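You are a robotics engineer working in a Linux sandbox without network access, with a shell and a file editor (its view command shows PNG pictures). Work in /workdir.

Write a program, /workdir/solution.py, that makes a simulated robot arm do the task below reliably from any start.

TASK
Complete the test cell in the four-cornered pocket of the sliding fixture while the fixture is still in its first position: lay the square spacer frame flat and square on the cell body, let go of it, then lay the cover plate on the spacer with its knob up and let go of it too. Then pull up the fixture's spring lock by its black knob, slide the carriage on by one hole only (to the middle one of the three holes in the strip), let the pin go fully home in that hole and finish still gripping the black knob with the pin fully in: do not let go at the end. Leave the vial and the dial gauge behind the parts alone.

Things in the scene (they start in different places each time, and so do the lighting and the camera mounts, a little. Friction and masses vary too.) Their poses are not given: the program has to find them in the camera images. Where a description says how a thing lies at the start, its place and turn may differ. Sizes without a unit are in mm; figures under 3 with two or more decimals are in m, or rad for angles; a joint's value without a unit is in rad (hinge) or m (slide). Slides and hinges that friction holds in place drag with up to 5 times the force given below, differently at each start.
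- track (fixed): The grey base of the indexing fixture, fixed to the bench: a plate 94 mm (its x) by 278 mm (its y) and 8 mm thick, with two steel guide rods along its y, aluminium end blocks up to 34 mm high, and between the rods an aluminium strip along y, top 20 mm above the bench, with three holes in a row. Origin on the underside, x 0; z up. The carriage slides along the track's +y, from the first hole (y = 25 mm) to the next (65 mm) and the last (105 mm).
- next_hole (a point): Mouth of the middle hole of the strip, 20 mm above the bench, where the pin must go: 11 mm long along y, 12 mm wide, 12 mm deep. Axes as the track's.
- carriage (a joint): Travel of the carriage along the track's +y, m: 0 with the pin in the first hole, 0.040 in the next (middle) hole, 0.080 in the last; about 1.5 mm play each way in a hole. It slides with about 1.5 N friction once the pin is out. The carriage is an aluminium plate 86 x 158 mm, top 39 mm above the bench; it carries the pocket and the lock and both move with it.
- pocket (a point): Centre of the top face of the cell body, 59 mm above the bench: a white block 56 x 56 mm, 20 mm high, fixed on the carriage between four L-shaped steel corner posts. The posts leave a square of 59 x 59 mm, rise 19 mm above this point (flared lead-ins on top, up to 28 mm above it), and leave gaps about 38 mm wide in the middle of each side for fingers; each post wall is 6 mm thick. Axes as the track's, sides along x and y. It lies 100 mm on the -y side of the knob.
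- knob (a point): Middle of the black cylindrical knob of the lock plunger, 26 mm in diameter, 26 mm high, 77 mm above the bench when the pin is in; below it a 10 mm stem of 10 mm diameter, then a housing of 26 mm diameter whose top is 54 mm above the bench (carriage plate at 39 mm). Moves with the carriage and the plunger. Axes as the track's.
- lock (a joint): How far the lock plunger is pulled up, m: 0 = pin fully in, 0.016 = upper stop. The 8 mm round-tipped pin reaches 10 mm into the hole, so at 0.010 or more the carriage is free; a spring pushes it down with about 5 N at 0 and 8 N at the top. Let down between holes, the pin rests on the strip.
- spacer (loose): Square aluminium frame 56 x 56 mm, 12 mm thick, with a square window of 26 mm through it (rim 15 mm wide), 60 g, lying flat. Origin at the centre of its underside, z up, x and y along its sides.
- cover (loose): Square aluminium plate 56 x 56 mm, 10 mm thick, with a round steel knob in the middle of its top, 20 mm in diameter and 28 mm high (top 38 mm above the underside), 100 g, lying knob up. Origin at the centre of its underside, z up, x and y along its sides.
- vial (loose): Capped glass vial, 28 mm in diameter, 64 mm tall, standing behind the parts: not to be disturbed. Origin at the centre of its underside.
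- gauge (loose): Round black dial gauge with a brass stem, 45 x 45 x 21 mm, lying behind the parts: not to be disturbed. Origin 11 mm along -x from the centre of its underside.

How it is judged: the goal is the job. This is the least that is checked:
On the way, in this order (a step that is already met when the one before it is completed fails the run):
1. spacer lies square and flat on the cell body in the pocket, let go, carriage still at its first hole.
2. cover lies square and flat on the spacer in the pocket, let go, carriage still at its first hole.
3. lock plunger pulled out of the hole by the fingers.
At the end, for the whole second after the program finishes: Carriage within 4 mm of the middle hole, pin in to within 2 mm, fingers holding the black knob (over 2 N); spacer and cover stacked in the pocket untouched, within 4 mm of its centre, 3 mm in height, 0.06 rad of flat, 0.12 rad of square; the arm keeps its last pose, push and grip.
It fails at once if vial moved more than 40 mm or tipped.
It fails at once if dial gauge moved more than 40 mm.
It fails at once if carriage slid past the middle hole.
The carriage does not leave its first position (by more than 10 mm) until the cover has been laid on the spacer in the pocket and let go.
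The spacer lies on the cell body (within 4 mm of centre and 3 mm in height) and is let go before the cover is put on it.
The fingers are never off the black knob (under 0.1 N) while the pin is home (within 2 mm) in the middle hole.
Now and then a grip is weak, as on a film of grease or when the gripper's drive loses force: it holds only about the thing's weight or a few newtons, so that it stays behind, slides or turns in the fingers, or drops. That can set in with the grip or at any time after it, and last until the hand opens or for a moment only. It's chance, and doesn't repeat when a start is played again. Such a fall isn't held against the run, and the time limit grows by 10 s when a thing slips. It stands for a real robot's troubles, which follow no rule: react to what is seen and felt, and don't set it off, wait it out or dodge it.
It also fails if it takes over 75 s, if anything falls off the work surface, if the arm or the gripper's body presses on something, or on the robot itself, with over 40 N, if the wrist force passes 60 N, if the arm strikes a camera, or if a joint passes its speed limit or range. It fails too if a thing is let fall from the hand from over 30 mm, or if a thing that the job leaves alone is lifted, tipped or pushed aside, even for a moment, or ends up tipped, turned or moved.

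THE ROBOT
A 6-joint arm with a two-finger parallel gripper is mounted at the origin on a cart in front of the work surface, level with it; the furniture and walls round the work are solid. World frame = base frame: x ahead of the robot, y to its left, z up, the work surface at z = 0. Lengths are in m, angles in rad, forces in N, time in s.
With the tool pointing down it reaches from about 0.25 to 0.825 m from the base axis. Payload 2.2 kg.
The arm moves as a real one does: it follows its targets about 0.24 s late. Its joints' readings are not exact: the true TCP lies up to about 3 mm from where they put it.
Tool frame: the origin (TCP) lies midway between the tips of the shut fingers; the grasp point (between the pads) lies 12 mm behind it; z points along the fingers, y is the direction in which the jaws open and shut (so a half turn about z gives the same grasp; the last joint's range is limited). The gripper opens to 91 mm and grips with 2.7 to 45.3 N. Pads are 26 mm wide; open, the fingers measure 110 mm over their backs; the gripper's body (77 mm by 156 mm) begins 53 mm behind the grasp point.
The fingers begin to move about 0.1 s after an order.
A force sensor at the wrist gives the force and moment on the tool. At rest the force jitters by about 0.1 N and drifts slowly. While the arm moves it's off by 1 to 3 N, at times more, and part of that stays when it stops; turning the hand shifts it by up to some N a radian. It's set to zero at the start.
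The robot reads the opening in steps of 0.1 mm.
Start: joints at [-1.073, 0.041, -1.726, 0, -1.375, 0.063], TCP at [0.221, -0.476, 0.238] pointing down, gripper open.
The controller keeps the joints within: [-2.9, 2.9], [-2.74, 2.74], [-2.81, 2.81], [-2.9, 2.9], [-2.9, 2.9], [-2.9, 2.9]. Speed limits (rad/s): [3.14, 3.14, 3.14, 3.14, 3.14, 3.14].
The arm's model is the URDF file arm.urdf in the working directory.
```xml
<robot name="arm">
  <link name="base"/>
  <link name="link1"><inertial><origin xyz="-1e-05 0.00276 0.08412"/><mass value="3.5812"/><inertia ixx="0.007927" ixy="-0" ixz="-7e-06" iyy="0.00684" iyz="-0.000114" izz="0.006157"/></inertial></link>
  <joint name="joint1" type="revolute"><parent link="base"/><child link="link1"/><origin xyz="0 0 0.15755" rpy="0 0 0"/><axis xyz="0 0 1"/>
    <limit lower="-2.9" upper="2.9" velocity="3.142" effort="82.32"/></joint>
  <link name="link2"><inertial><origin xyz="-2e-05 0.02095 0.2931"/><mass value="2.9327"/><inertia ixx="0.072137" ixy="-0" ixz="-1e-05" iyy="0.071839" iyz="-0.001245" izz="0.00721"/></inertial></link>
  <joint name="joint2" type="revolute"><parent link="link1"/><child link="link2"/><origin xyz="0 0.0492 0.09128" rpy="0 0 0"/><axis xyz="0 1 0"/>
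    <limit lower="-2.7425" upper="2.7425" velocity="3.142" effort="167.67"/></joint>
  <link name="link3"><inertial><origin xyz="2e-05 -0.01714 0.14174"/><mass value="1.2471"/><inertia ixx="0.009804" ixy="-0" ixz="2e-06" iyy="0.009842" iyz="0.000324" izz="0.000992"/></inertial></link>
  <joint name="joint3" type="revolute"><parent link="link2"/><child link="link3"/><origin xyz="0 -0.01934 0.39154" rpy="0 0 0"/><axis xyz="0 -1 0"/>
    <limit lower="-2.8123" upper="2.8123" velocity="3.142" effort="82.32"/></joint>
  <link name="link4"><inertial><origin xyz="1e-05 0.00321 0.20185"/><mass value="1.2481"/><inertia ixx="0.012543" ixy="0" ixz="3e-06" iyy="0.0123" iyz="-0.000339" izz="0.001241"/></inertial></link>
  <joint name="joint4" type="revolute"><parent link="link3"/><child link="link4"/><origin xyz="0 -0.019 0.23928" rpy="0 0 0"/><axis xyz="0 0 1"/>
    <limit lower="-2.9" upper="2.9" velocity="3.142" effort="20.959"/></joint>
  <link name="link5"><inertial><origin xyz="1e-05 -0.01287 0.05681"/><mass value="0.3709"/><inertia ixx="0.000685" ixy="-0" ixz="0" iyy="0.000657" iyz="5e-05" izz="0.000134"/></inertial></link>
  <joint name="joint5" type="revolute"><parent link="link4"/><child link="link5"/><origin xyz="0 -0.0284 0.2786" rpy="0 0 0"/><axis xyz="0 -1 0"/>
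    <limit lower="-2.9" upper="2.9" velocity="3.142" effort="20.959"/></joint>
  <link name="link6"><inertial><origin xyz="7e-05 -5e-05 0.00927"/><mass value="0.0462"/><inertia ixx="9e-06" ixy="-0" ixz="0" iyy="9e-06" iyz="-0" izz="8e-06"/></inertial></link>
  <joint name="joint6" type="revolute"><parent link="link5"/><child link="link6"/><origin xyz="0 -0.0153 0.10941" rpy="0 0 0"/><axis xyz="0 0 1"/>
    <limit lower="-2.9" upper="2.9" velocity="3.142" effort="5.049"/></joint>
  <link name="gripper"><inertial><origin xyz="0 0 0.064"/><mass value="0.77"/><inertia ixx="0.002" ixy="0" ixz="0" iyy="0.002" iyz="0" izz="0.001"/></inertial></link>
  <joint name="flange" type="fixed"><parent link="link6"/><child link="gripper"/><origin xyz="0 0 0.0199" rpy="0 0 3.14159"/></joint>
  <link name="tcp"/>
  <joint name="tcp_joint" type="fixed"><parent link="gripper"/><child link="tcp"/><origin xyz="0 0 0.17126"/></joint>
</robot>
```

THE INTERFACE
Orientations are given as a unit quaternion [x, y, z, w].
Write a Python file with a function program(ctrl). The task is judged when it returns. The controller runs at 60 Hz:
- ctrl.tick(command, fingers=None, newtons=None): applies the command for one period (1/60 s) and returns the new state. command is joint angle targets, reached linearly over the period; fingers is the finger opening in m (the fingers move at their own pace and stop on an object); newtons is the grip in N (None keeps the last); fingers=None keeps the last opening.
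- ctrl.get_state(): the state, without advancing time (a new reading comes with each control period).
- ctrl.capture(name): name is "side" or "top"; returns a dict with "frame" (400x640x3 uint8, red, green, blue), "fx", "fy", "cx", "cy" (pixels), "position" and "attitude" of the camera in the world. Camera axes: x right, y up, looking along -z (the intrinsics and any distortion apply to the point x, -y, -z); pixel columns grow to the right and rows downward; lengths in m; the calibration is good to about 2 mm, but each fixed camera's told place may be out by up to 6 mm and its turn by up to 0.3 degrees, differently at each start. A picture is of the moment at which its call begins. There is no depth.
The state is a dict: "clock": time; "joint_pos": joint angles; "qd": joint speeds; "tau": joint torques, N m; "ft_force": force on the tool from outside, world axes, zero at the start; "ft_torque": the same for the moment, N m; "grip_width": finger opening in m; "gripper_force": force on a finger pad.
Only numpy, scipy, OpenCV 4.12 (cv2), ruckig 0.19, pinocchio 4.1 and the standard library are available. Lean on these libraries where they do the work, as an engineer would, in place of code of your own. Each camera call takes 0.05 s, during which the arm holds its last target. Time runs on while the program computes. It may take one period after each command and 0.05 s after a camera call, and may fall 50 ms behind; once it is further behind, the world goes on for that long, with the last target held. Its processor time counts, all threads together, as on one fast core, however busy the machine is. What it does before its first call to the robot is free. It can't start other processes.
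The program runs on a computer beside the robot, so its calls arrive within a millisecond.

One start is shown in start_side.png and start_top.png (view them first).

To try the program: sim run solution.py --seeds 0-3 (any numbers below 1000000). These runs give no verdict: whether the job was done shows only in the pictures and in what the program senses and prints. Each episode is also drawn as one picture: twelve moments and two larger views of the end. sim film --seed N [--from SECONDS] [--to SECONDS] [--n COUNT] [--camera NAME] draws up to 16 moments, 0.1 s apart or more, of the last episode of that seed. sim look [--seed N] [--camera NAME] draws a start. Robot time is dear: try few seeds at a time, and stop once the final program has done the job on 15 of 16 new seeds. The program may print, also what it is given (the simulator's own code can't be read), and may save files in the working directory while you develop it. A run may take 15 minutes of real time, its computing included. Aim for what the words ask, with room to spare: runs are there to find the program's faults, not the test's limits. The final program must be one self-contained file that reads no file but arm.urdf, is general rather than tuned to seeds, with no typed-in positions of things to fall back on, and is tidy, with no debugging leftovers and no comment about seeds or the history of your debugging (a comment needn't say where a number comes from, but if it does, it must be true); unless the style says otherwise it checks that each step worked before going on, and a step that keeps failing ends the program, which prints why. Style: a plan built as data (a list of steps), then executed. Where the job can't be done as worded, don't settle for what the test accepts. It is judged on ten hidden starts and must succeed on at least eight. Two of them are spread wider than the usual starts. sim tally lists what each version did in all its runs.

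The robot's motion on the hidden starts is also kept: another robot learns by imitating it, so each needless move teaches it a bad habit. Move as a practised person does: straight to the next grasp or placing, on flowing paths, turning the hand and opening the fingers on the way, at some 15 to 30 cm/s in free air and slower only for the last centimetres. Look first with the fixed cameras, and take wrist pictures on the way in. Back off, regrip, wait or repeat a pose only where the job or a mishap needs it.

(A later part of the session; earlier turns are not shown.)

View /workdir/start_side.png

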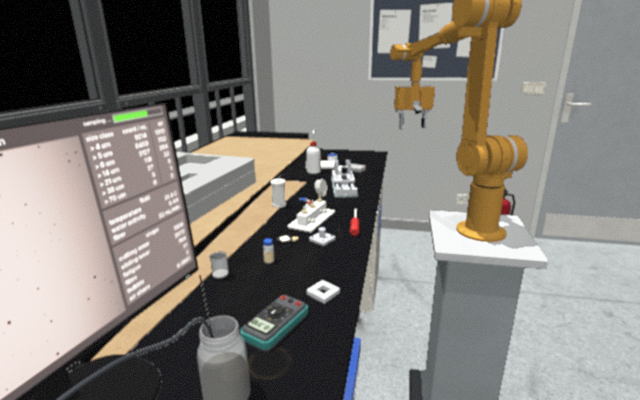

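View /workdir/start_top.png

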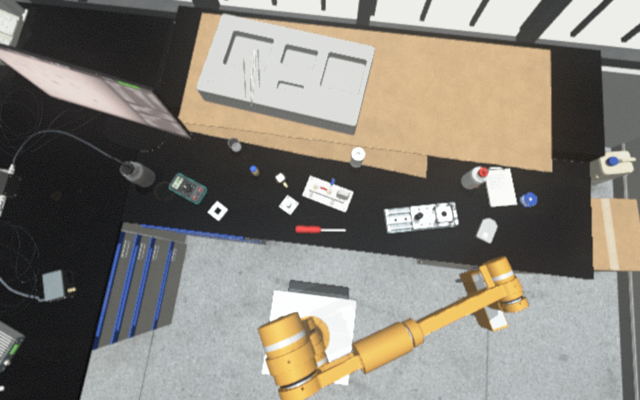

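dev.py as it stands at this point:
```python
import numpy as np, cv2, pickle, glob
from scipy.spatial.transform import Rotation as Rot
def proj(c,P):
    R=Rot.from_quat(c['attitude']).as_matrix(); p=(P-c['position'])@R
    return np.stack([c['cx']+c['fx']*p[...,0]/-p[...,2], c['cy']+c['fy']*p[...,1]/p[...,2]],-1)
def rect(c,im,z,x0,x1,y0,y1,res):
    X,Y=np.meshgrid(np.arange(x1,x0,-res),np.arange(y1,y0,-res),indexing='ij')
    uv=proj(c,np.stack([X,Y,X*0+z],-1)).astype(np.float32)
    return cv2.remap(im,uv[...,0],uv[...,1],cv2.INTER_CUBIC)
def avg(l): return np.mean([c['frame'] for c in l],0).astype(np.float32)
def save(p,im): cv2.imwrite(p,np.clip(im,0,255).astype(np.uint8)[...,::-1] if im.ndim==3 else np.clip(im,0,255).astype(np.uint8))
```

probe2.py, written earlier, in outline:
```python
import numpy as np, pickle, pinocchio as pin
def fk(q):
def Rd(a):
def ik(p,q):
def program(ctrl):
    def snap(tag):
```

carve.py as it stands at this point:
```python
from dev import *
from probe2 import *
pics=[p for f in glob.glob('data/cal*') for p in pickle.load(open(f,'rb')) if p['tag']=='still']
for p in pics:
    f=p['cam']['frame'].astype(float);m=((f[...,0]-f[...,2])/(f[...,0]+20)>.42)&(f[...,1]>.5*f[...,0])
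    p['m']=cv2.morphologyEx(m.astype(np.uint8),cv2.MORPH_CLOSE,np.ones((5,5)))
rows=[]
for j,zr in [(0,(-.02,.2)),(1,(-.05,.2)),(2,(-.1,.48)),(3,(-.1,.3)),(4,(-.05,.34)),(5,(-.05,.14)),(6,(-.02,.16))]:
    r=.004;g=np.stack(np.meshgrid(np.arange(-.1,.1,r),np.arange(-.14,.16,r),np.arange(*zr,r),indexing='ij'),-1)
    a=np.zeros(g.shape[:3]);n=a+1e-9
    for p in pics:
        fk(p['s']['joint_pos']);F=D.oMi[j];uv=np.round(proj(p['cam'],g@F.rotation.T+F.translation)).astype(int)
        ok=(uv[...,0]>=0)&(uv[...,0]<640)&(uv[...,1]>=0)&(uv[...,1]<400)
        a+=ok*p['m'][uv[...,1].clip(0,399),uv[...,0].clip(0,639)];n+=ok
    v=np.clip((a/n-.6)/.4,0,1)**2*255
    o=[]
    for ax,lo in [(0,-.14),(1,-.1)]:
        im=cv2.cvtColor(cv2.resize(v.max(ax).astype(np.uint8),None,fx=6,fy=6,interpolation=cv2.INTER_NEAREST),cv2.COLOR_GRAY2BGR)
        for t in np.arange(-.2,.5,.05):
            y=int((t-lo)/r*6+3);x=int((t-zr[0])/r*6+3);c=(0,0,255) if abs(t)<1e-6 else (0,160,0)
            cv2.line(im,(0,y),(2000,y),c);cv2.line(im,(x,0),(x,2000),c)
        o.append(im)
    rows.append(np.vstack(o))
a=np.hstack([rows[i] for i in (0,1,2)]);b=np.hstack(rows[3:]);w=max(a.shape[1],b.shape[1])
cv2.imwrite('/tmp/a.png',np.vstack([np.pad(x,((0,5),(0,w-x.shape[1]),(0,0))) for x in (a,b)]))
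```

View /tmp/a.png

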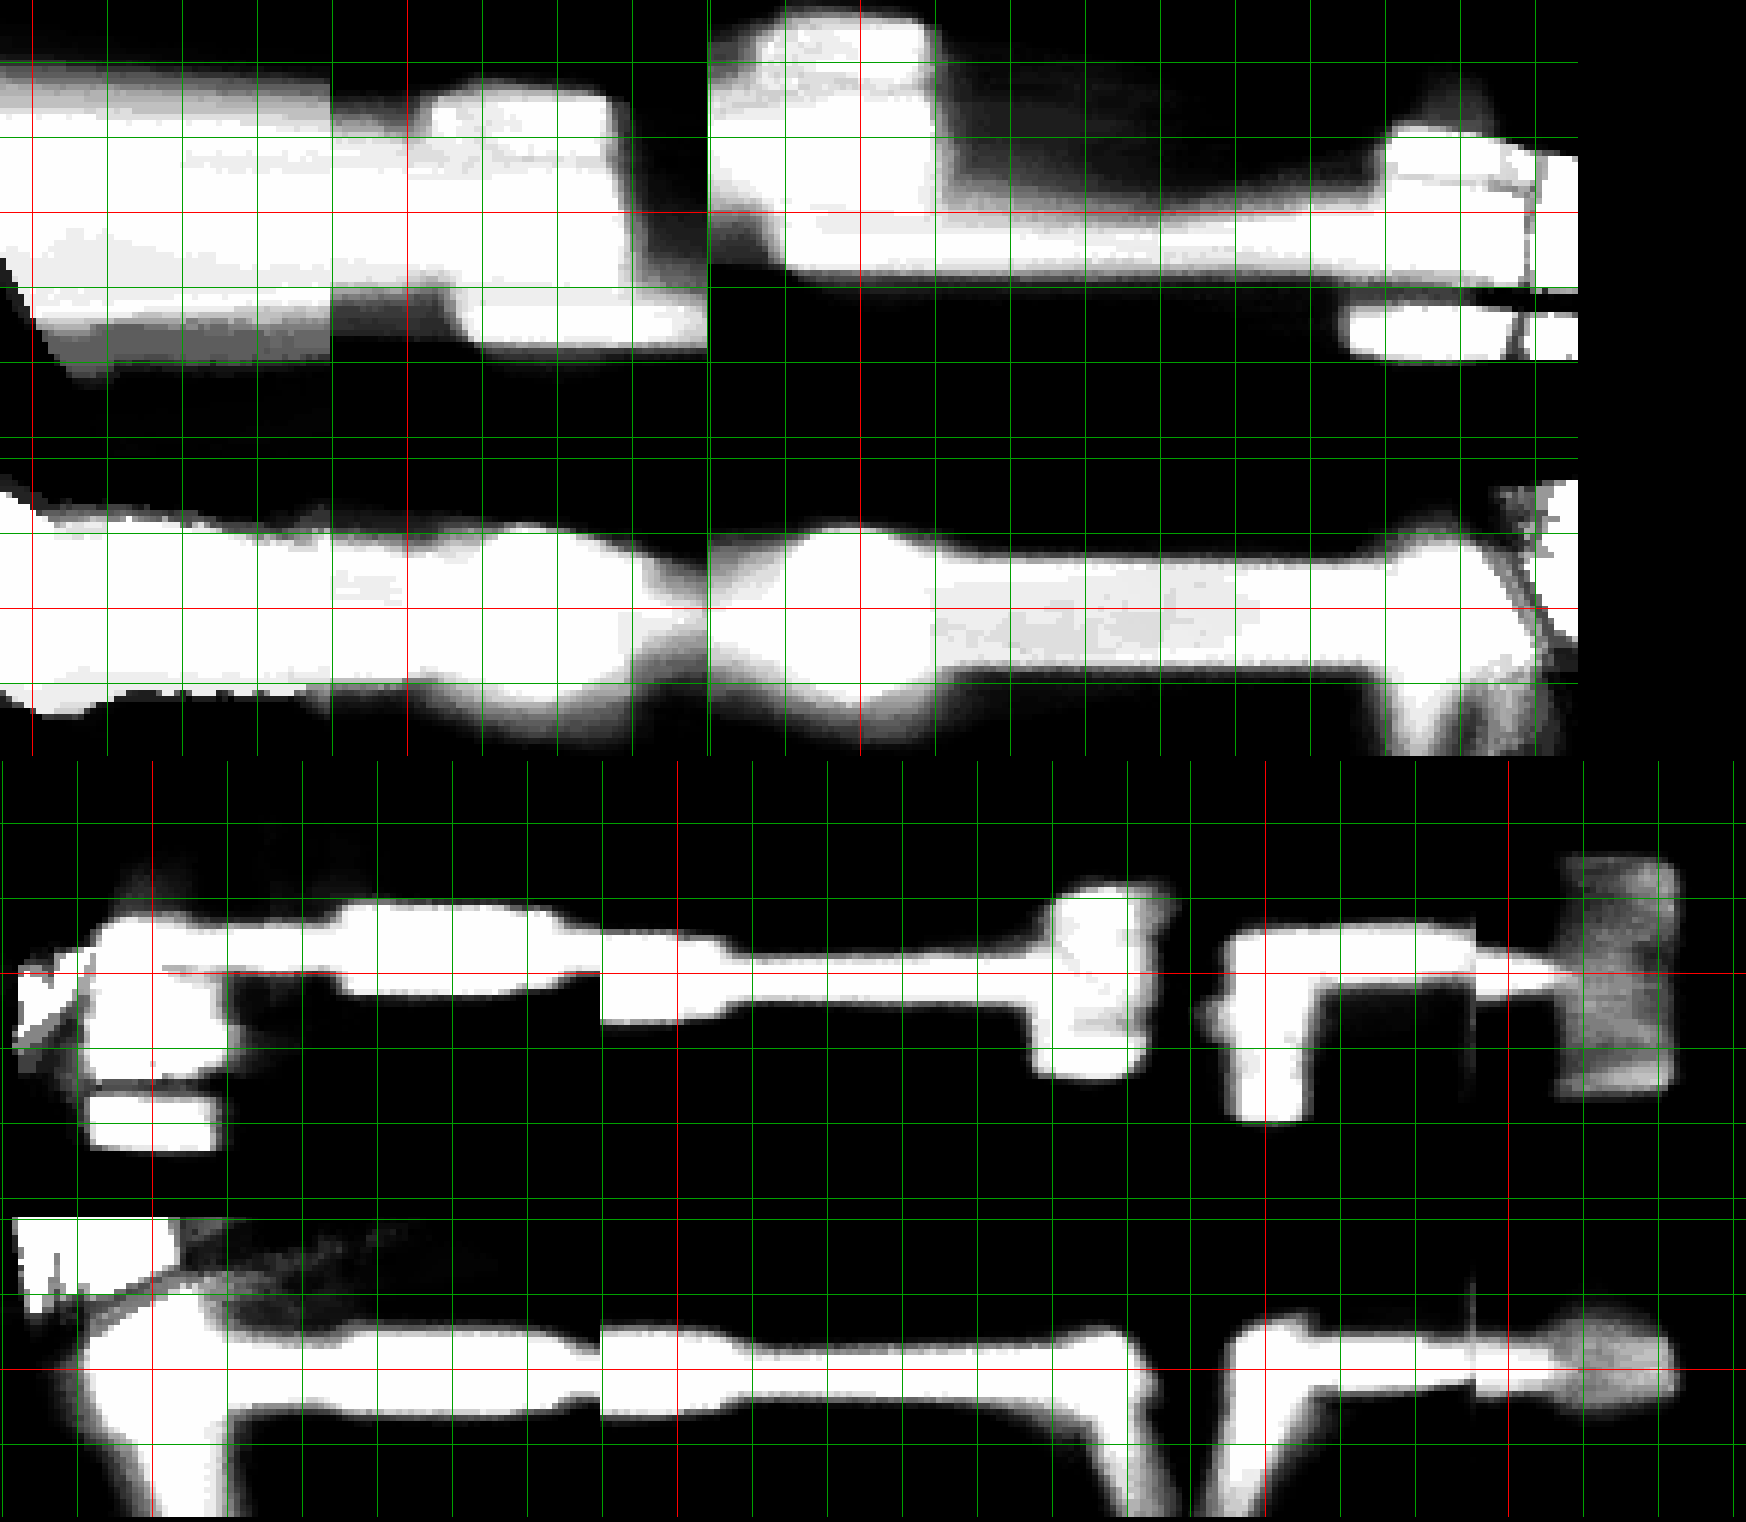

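```bash
cd /workdir; cat > fitarm.py <<'E'
from dev import *
from probe2 import M,D,fk,pin
import sys
# kind, joint, params. box: x0 x1 y0 y1 z0 z1 ; rod: (axis, centre a, centre b) r lo hi
SH=[['z',0,(0,0),[.05,.012,.15]],['z',0,(0,0),[.068,0,.01]],
['y',1,(0,.09128),[.05,-.082,.04]],['z',1,(0,0),[.046,0.0,.05]],
['y',2,(0,0),[.05,0.003,.04]],['b',2,None,[-.037,.037,.003,.04,.03,.36]],['y',2,(0,.39154),[.045,-.015,.098]],
['y',3,(0,0),[.045,-.038,-.003]],['b',3,None,[-.023,.023,-.033,0,.03,.125]],['z',3,(0,-.019),[.031,.125,.235]],
['z',4,(0,0),[.026,0,.03]],['b',4,None,[-.017,.017,-.011,.02,.03,.26]],['y',4,(0,.2786),[.028,-.025,.07]],
['y',5,(0,0),[.028,-.028,-.003]],['z',5,(0,-.0153),[.02,.03,.105]],['b',6,None,[-.022,.022,-.078,.078,.02,.11]]]
A=np.linspace(0,2*np.pi,32,endpoint=False)
def verts(s,p):
    if s[0]=='b': return np.array([[x,y,z] for x in p[:2] for y in p[2:4] for z in p[4:]])
    a=np.tile(s[2][0]+p[0]*np.cos(A),2);b=np.tile(s[2][1]+p[0]*np.sin(A),2);c=np.repeat(p[1:],32)
    return np.stack([a,b,c] if s[0]=='z' else [a,c,b],1)
off=np.cumsum([0]+[len(s[3]) for s in SH]);NS=off[-1]
dV=[np.stack([verts(s,np.array(s[3])+e)-verts(s,np.array(s[3])) for e in np.eye(len(s[3]))],-1) for s in SH]
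def obs(p,x,sh,rng,g):
    c=p['cam'];k=0 if p['name']=='top' else 6
    C=c['position']+x[k:k+3];R=pin.exp3(x[k+3:k+6])@Rot.from_quat(c['attitude']).as_matrix()
    fk(p['s']['joint_pos']+x[12:18]);f=c['fx']
    gi=g[1+k//6*4:5+k//6*4]
    def pr(P):
        q=(P-C)@R;w=np.stack([q[:,0],-q[:,1]],1)/-q[:,2:];r2=(w*w).sum(1,keepdims=True)
        return w*f*(1+gi[0]+gi[1]*r2)+[c['cx']+gi[2],c['cy']+gi[3]],q,w,r2
    out=[];H=[]
    for i,s in enumerate(SH):
        F=D.oMi[s[1]];V=verts(s,sh[off[i]:off[i+1]])@F.rotation.T+F.translation;uv=pr(V)[0]
        h=cv2.convexHull(uv.astype(np.float32),returnPoints=False)[:,0];h2=np.roll(h,-1);e=uv[h2]-uv[h];L=np.linalg.norm(e,axis=1)+1e-9
        n=np.stack([e[:,1],-e[:,0]],1)/L[:,None];H.append((n,(n*uv[h]).sum(1)))
        cs=np.r_[0,np.cumsum(L)];t=np.arange(.5,cs[-1],2.);j=np.searchsorted(cs,t)-1;w=((t-cs[j])/L[j])[:,None]
        P=V[h[j]]*(1-w)+V[h2[j]]*w;dP=F.rotation@(dV[i][h[j]]*(1-w[...,None])+dV[i][h2[j]]*w[...,None])
        out.append((P,n[j],dP))
    Js=[];rs=[];us=[];ids=[]
    for i,(P,n,dP) in enumerate(out):
        uv,q,w,r2=pr(P);ok=(uv>8).all(1)&(uv<[632,392]).all(1)
        for j,(hn,hd) in enumerate(H):
            if j!=i: ok&=((uv+2*n)@hn.T-hd).max(1)>1.5
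        if not ok.any(): continue
        P,n,dP,uv,q,w,r2=[a[ok] for a in (P,n,dP,uv,q,w,r2)]
        t=np.arange(-rng-2,rng+2.01,.25);S=(uv[:,None]+t[None,:,None]*n[:,None]).astype(np.float32)
        pf=cv2.remap(p['ch'],S[...,0],S[...,1],cv2.INTER_LINEAR)
        st=pf[:,:-8]-pf[:,8:];j=st[:,4:-4].argmax(1)+8;a=np.arange(len(j))
        win=pf[a[:,None],j[:,None]+np.arange(-8,9)];hi=win[:,0];lo=win[:,-1]
        d=t[j]-2+.25*((win[:,1:-1]-lo[:,None]).sum(1)/np.maximum(hi-lo,1)+.5)
        ok=(hi>60)&(lo<.62*hi)&(win.max(1)<1.25*hi)&(abs(d)<rng)&(win.min(1)>lo-.15*hi)
        gq=np.stack([n[:,0]/-q[:,2],n[:,1]/q[:,2],(n*w).sum(1)/-q[:,2]],1)*f;G=gq@R.T
        J=np.zeros((len(P),18+NS+9));J[:,k:k+3]=-G;J[:,k+3:k+6]=-np.cross(P-C,G)
        for jj in range(1,SH[i][1]+1):
            F=D.oMi[jj];ax=F.rotation@AX[jj-1];J[:,11+jj]=np.cross(P-F.translation,G)@ax
        J[:,18+off[i]:18+off[i+1]]=np.einsum('ni,nij->nj',G,dP);J[:,18+NS]=1
        b=19+NS+k//6*4;J[:,b]=(n*w).sum(1)*f;J[:,b+1]=J[:,b]*r2[:,0];J[:,b+2:b+4]=n
        Js.append(J[ok]);rs.append(d[ok]-g[0]);us.append(uv[ok]);ids.append(np.full(ok.sum(),i))
    return np.vstack(Js),np.concatenate(rs),np.vstack(us),np.concatenate(ids)
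AX=np.array([[0,0,1],[0,1,0],[0,-1,0],[0,0,1],[0,-1,0],[0,0,1.]])
def load(fs):
    S=[pickle.load(open(f,'rb')) for f in fs]
    for s in S:
        for p in s: f=p['cam']['frame'].astype(np.float32);p['ch']=f[...,0]-f[...,2]
    return S
if __name__=='__main__':
  S=load(sorted(glob.glob('data/cal*')));n=len(S);intr=float(sys.argv[1])
  sh=np.concatenate([s[3] for s in SH]).astype(float);sh0=sh.copy();X=np.zeros((n,18));g=np.zeros(9)
  sx=np.r_[[.0035]*3,[.003]*3,[.0035]*3,[.003]*3,[.002]*6]
  sg=np.r_[np.tile(sx,n),[.005]*NS,.3,np.tile([.005,.01,1,1],2)*intr]
  for it,rng in enumerate([6,6,5,4,3,3,2,2,2,2]):
    N=18*n+NS+9;Hs=np.diag(1/sg**2);b=-np.r_[X.ravel(),sh-sh0,g]/sg**2;R=[];I=[]
    for a,s in enumerate(S):
        ix=np.r_[18*a:18*a+18,18*n:N]
        for p in s:
            if p['tag']!='still': continue
            J,r,u,ids=obs(p,X[a],sh,rng,g);w=1/(1+(r/(rng/4))**2)/.7**2
            Hs[np.ix_(ix,ix)]+=J.T@(J*w[:,None]);b[ix]+=J.T@(w*r);R.append(r);I.append(ids)
    d=np.linalg.solve(Hs,b);X+=d[:18*n].reshape(n,18);sh+=d[18*n:18*n+NS];g+=d[-9:]
    R=np.concatenate(R);I=np.concatenate(I);print(it,len(R),np.median(abs(R))*1.48)
  np.set_printoptions(precision=2,suppress=True,linewidth=160)
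  print(X*1e3);print(g*[1,1e3,1e3,1,1,1e3,1e3,1,1]);sd=np.sqrt(np.diag(np.linalg.inv(Hs)));print(sd[:18]*1e3,sd[-9:]*[1,1e3,1e3,1,1,1e3,1e3,1,1])
  for i,s in enumerate(SH): print(i,s[:3],sh[off[i]:off[i+1]]*1e3,(I==i).sum(),np.round(np.median(abs(R[I==i]))*1.48,2),np.round(R[I==i].std(),2))
  pickle.dump((X,sh,g),open('data/armfit.pkl','wb'))
  for tag in ['still','moving']: print(tag,np.array([np.median(abs(obs(p,X[0],sh,3,g)[1]))*1.48 for p in S[0] if p['tag']==tag]))
  o=[]
  for p in [p for p in S[0] if p['tag']=='still'][2:4]+[p for p in S[0] if p['tag']=='still'][14:16]:
    J,r,u,ids=obs(p,X[0],sh,2,g);im=cv2.resize(p['cam']['frame'],None,fx=3,fy=3,interpolation=cv2.INTER_CUBIC)
    for a,b in zip(u,r): cv2.circle(im,tuple(((a+.5)*3).astype(int)),2,(0,255,0) if abs(b)<.5 else (255,0,0) if b>0 else (0,0,255),-1)
    o.append(im[:,500:1600])
  save('/tmp/a.png',np.vstack([np.hstack(o[:2]),np.hstack(o[2:])]))
E
python3 fitarm.py 1; python3 fitarm.py 0.0001
```

View /tmp/a.png

```text
0 29860 2.280789752006531
1 30657 0.6007498917040316
2 30637 0.4290872990541302
3 30391 0.4126452572162518
4 30234 0.39686710428910793
5 30187 0.38724537470636555
6 29795 0.3788957268474008
7 29708 0.37191585063934324
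8 29694 0.3675163699520515
9 29670 0.36472148656845094
[[-3.29 -0.16 -4.85 -0.73  5.3   0.02 -1.79 -2.61  2.71 -5.37  2.73 -2.58  0.77  1.54  4.62  2.18  2.39 -0.87]
 [ 1.35 -2.63 -0.02 -3.18  2.68 -0.42 -0.73 -1.75 -0.01 -0.64 -1.84  0.93  0.15  1.19  3.76  0.34 -1.05  0.32]]
[-0.17  1.69 -1.66 -0.14  1.59 -1.57 -0.62  0.22 -0.83]
[0.33 0.41 0.9  0.48 0.65 1.31 1.58 1.09 0.34 0.89 0.4  1.56 1.3  0.26 0.4  0.69 0.73 1.31] [0.03 1.   1.07 0.17 0.26 0.93 1.44 0.44 0.35]
0 ['z', 0, (0, 0)] [ 46.92  12.   155.5 ] 1120 0.32 0.34
1 ['z', 0, (0, 0)] [74.13 -0.15  7.47] 2340 0.25 0.3
2 ['y', 1, (0, 0.09128)] [ 52.7  -80.46  41.96] 2214 0.34 0.67
3 ['z', 1, (0, 0)] [42.16  0.   52.41] 279 0.29 0.53
4 ['y', 2, (0, 0)] [53.28  7.94 34.73] 1207 0.25 0.35
5 ['b', 2, None] [-33.4   33.73   8.11  35.86  27.86 359.92] 4491 0.33 0.33
6 ['y', 2, (0, 0.39154)] [ 42.86 -14.87  95.35] 1240 0.31 0.52
7 ['y', 3, (0, 0)] [ 42.62 -30.69  -8.6 ] 638 0.32 0.44
8 ['b', 3, None] [-24.02  23.64 -31.68  -7.81  31.19 124.96] 1133 0.36 0.47
9 ['z', 3, (0, -0.019)] [ 30.83 127.22 237.57] 2905 0.24 0.33
10 ['z', 4, (0, 0)] [27.51  0.02 26.71] 861 0.31 0.4
11 ['b', 4, None] [-16.8   17.77 -13.6   14.16  30.04 260.  ] 4273 0.56 0.59
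12 ['y', 4, (0, 0.2786)] [ 28.15 -24.25  64.03] 1785 0.61 0.69
13 ['y', 5, (0, 0)] [ 27.41 -24.5   -7.34] 644 0.45 0.51
14 ['z', 5, (0, -0.0153)] [ 20.34  26.58 108.79] 1318 0.51 0.57
15 ['b', 6, None] [-21.61  22.09 -77.31  77.62  22.51 109.14] 3222 0.51 0.62
still [0.3  0.4  0.37 0.46 0.37 0.43 0.41 0.42 0.4  0.52 0.38 0.49 0.41 0.41 0.32 0.43 0.36 0.46 0.25 0.36 0.31 0.28 0.48 0.32 0.47 0.35 0.44 0.47 0.38 0.47 0.38
 0.4  0.32 0.42 0.32 0.61 0.33 0.42]
moving [0.34 0.45 0.35 0.41 0.48 0.44 0.32 0.41 0.44 0.54 0.48 0.47 0.45 0.42 0.42 0.47 0.29 0.43 0.33 0.34 0.34 0.32 0.48 0.35 0.44 0.45 0.36 0.63 0.37 0.49 0.34
 0.41 0.31 0.52 0.41 0.41]
0 29860 2.280789752006531
1 30666 0.6039756148305576
2 30610 0.43195259179146495
3 30366 0.4104567991394569
4 30201 0.39644865598989404
5 30224 0.3875284064025418
6 29808 0.3792794990539551
7 29719 0.37099244016537947
8 29695 0.36770182038827015
9 29679 0.36642632567420813
[[-3.02 -0.27 -4.5  -1.1   1.15  0.15 -1.66  0.12  3.3  -3.76  2.45 -2.51  0.52  1.59  5.27  2.22  2.47 -0.98]
 [ 1.59 -2.74  0.36 -3.53 -1.49 -0.38 -0.54  1.05  0.54  0.9  -2.13  0.97 -0.18  1.23  4.47  0.56 -0.95  0.29]]
[-0.17  0.   -0.   -0.    0.   -0.   -0.    0.   -0.  ]
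[0.28 0.4  0.25 0.25 0.28 1.3  1.56 0.46 0.31 0.22 0.24 1.29 1.29 0.25 0.34 0.69 0.72 1.31] [0.03 0.   0.   0.   0.   0.   0.   0.   0.  ]
0 ['z', 0, (0, 0)] [ 46.95  12.   155.57] 1118 0.32 0.34
1 ['z', 0, (0, 0)] [74.   -0.21  7.74] 2339 0.26 0.31
2 ['y', 1, (0, 0.09128)] [ 52.67 -80.45  41.9 ] 2212 0.35 0.67
3 ['z', 1, (0, 0)] [42.18 -0.   52.39] 281 0.28 0.52
4 ['y', 2, (0, 0)] [53.28  7.99 34.71] 1208 0.24 0.34
5 ['b', 2, None] [-33.44  33.72   8.11  35.84  27.95 360.  ] 4500 0.33 0.33
6 ['y', 2, (0, 0.39154)] [ 42.89 -14.83  95.34] 1246 0.31 0.53
7 ['y', 3, (0, 0)] [ 42.61 -30.66  -8.58] 633 0.33 0.45
8 ['b', 3, None] [-23.95  23.68 -31.68  -7.84  30.05 125.  ] 1128 0.37 0.48
9 ['z', 3, (0, -0.019)] [ 30.81 127.22 237.51] 2904 0.22 0.32
10 ['z', 4, (0, 0)] [27.48  0.   26.68] 862 0.3 0.4
11 ['b', 4, None] [-16.82  17.71 -13.59  14.23  30.   260.  ] 4267 0.58 0.6
12 ['y', 4, (0, 0.2786)] [ 28.19 -24.76  64.11] 1790 0.64 0.7
13 ['y', 5, (0, 0)] [ 27.56 -24.4   -7.51] 642 0.47 0.51
14 ['z', 5, (0, -0.0153)] [ 20.37  26.77 108.79] 1319 0.49 0.56
15 ['b', 6, None] [-21.53  22.13 -77.33  77.74  22.46 109.14] 3230 0.5 0.63
still [0.34 0.39 0.33 0.44 0.33 0.43 0.39 0.42 0.37 0.52 0.37 0.49 0.41 0.42 0.33 0.42 0.42 0.46 0.27 0.36 0.29 0.29 0.45 0.3  0.49 0.34 0.49 0.48 0.39 0.47 0.38
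 0.4  0.3  0.42 0.3  0.61 0.29 0.41]
moving [0.3  0.46 0.31 0.41 0.44 0.43 0.34 0.42 0.44 0.54 0.52 0.48 0.43 0.42 0.43 0.46 0.26 0.43 0.35 0.35 0.34 0.31 0.47 0.33 0.45 0.46 0.38 0.62 0.4  0.5  0.35
 0.42 0.29 0.52 0.38 0.41]
```

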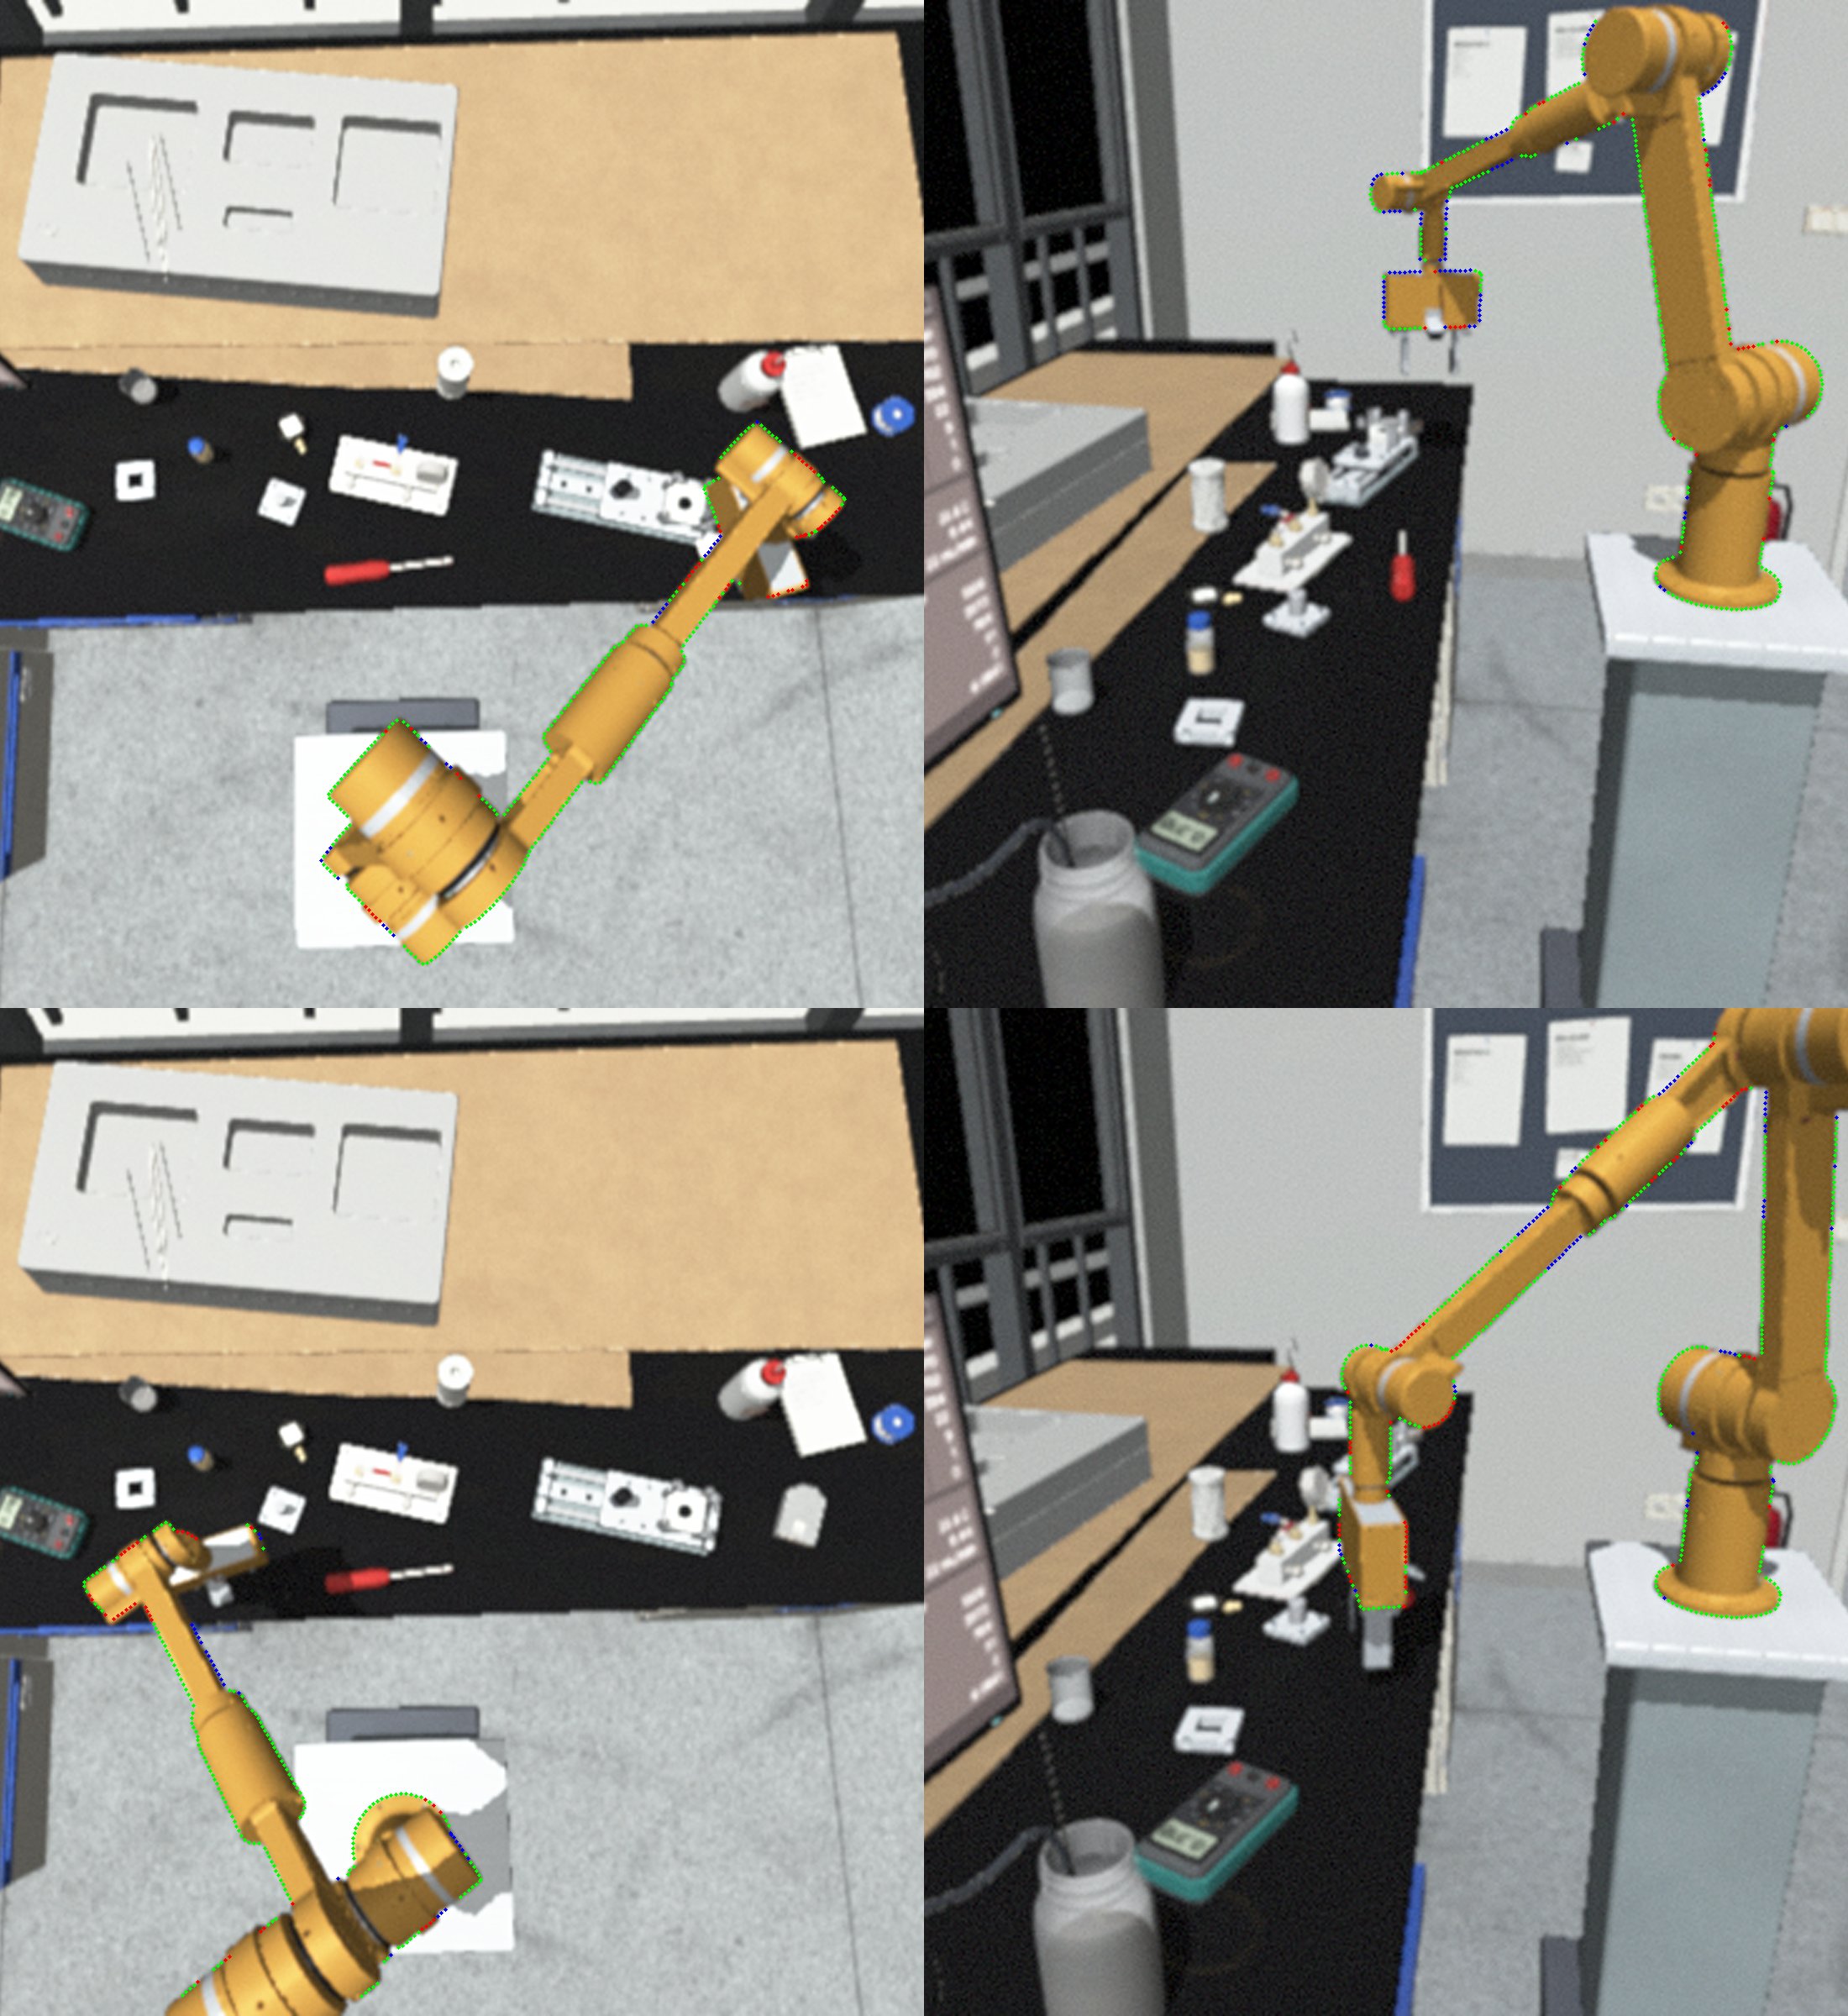

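```bash
cd /workdir; sed -i "s/f=p\['cam'\]\['frame'\].astype(np.float32);p\['ch'\]/f=255*(p['cam']['frame'].astype(np.float32)\/255)**float(os.environ.get('GAM',2.2));p['ch']/; s/^import sys/import sys,os/; s/hi>60/hi>30/" fitarm.py; for g in 1.6 2.8; do GAM=$g python3 fitarm.py 0.0001 | sed -n 10,13p & done; wait; python3 fitarm.py 1 | sed -n 10,14p;  python3 fitarm.py 0.0001
```

View /tmp/a.png

```text
9 23602 0.34338257312774656
[[-2.53 -0.12 -2.95 -1.15  1.02  0.66 -1.33 -1.57  2.46 -3.85  3.89 -2.89  0.73  2.13  3.63  1.61  1.93 -0.54]
 [ 1.82 -2.66  2.11 -3.53 -1.94 -0.86 -0.27 -0.09  1.09  1.81 -1.52  0.68  0.23  1.63  3.44  0.56  0.74 -0.05]]
[-0.18  0.   -0.    0.    0.    0.   -0.    0.    0.  ]
9 30646 0.34446585178375244
[[-2.54 -0.34 -3.46 -0.96  1.33  0.62 -1.51 -0.45  3.39 -3.55  2.55 -2.69  0.55  1.78  4.74  1.85  1.64 -0.2 ]
 [ 1.91 -2.5   1.27 -3.8  -1.46 -0.48 -0.7   0.78  1.03  1.32 -2.24  1.05 -0.02  1.24  4.08  1.48 -0.17 -0.1 ]]
[-0.12  0.   -0.    0.    0.    0.   -0.    0.   -0.  ]
9 28181 0.32150182239484093
[[-3.04  0.18 -3.97 -1.84  4.36  0.78 -2.33  0.74  2.83 -4.34  4.73 -5.49  1.25  1.86  3.36  2.14  2.36 -0.44]
 [ 1.84 -2.57  1.14 -4.05  1.91 -0.27 -1.33  2.14  0.86  0.76 -0.52 -1.88  0.7   1.41  3.01  1.21  1.02 -0.35]]
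[-0.21  1.06 -1.87  0.22  1.3   2.97  0.96  1.3   0.07]
[0.34 0.41 0.91 0.48 0.65 1.31 1.58 1.09 0.34 0.9  0.4  1.56 1.3  0.27 0.41 0.66 0.7  1.24] [0.03 1.   1.05 0.17 0.26 0.92 1.46 0.44 0.36]
0 29104 2.3407995080947877
1 29835 0.6728194791287002
2 29603 0.44702799751819244
3 29294 0.4060617924305182
4 28783 0.3758697914247056
5 28759 0.3593540302282485
6 28233 0.3409807430417447
7 28237 0.33036959748834144
8 28184 0.32523246966088626
9 28151 0.32341161633794757
[[-2.89  0.06 -3.39 -1.37  0.88  0.51 -1.49 -0.94  3.14 -3.57  3.3  -2.71  0.6   1.82  3.98  2.2   2.44 -0.46]
 [ 1.85 -2.63  1.78 -3.61 -1.7  -0.64 -0.53  0.38  1.32  1.66 -2.08  0.9   0.08  1.35  3.84  1.48  0.94 -0.45]]
[-0.15  0.   -0.    0.    0.    0.   -0.    0.   -0.  ]
[0.28 0.41 0.26 0.26 0.28 1.3  1.56 0.46 0.32 0.22 0.25 1.29 1.29 0.26 0.35 0.66 0.7  1.24] [0.03 0.   0.   0.   0.   0.   0.   0.   0.  ]
0 ['z', 0, (0, 0)] [ 47.42  12.   157.75] 1137 0.48 0.62
1 ['z', 0, (0, 0)] [74.72 -0.94  9.13] 2259 0.22 0.46
2 ['y', 1, (0, 0.09128)] [ 53.03 -80.96  42.37] 2113 0.29 0.66
3 ['z', 1, (0, 0)] [42.78  0.   51.39] 216 0.32 0.67
4 ['y', 2, (0, 0)] [53.8   6.92 35.37] 1130 0.26 0.4
5 ['b', 2, None] [-33.63  34.17   7.42  36.53  29.77 360.  ] 4243 0.3 0.36
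6 ['y', 2, (0, 0.39154)] [ 43.06 -15.05  95.74] 1182 0.26 0.54
7 ['y', 3, (0, 0)] [ 43.1  -30.88  -9.09] 570 0.29 0.43
8 ['b', 3, None] [-24.28  24.23 -31.82  -7.58  30.94 125.  ] 1061 0.35 0.49
9 ['z', 3, (0, -0.019)] [ 30.95 126.7  238.26] 2570 0.23 0.32
10 ['z', 4, (0, 0)] [27.54  0.   27.3 ] 780 0.27 0.38
11 ['b', 4, None] [-17.18  18.   -13.53  14.22  30.   260.  ] 4051 0.48 0.57
12 ['y', 4, (0, 0.2786)] [ 28.08 -23.68  63.43] 1741 0.51 0.72
13 ['y', 5, (0, 0)] [ 27.85 -24.37  -9.31] 663 0.35 0.54
14 ['z', 5, (0, -0.0153)] [ 20.54  33.12 108.55] 1263 0.38 0.44
15 ['b', 6, None] [-21.5   21.93 -77.77  78.08  21.4  108.49] 3172 0.32 0.56
still [0.24 0.32 0.33 0.36 0.36 0.33 0.33 0.38 0.38 0.41 0.37 0.44 0.42 0.32 0.32 0.33 0.3  0.38 0.26 0.34 0.26 0.26 0.42 0.23 0.4  0.25 0.48 0.38 0.28 0.41 0.34
 0.3  0.34 0.37 0.27 0.48 0.35 0.32]
moving [0.33 0.33 0.36 0.32 0.41 0.36 0.41 0.41 0.3  0.5  0.37 0.41 0.37 0.33 0.32 0.37 0.25 0.41 0.34 0.33 0.28 0.26 0.42 0.25 0.34 0.34 0.42 0.6  0.45 0.34 0.32
 0.39 0.36 0.46 0.38 0.37]
```

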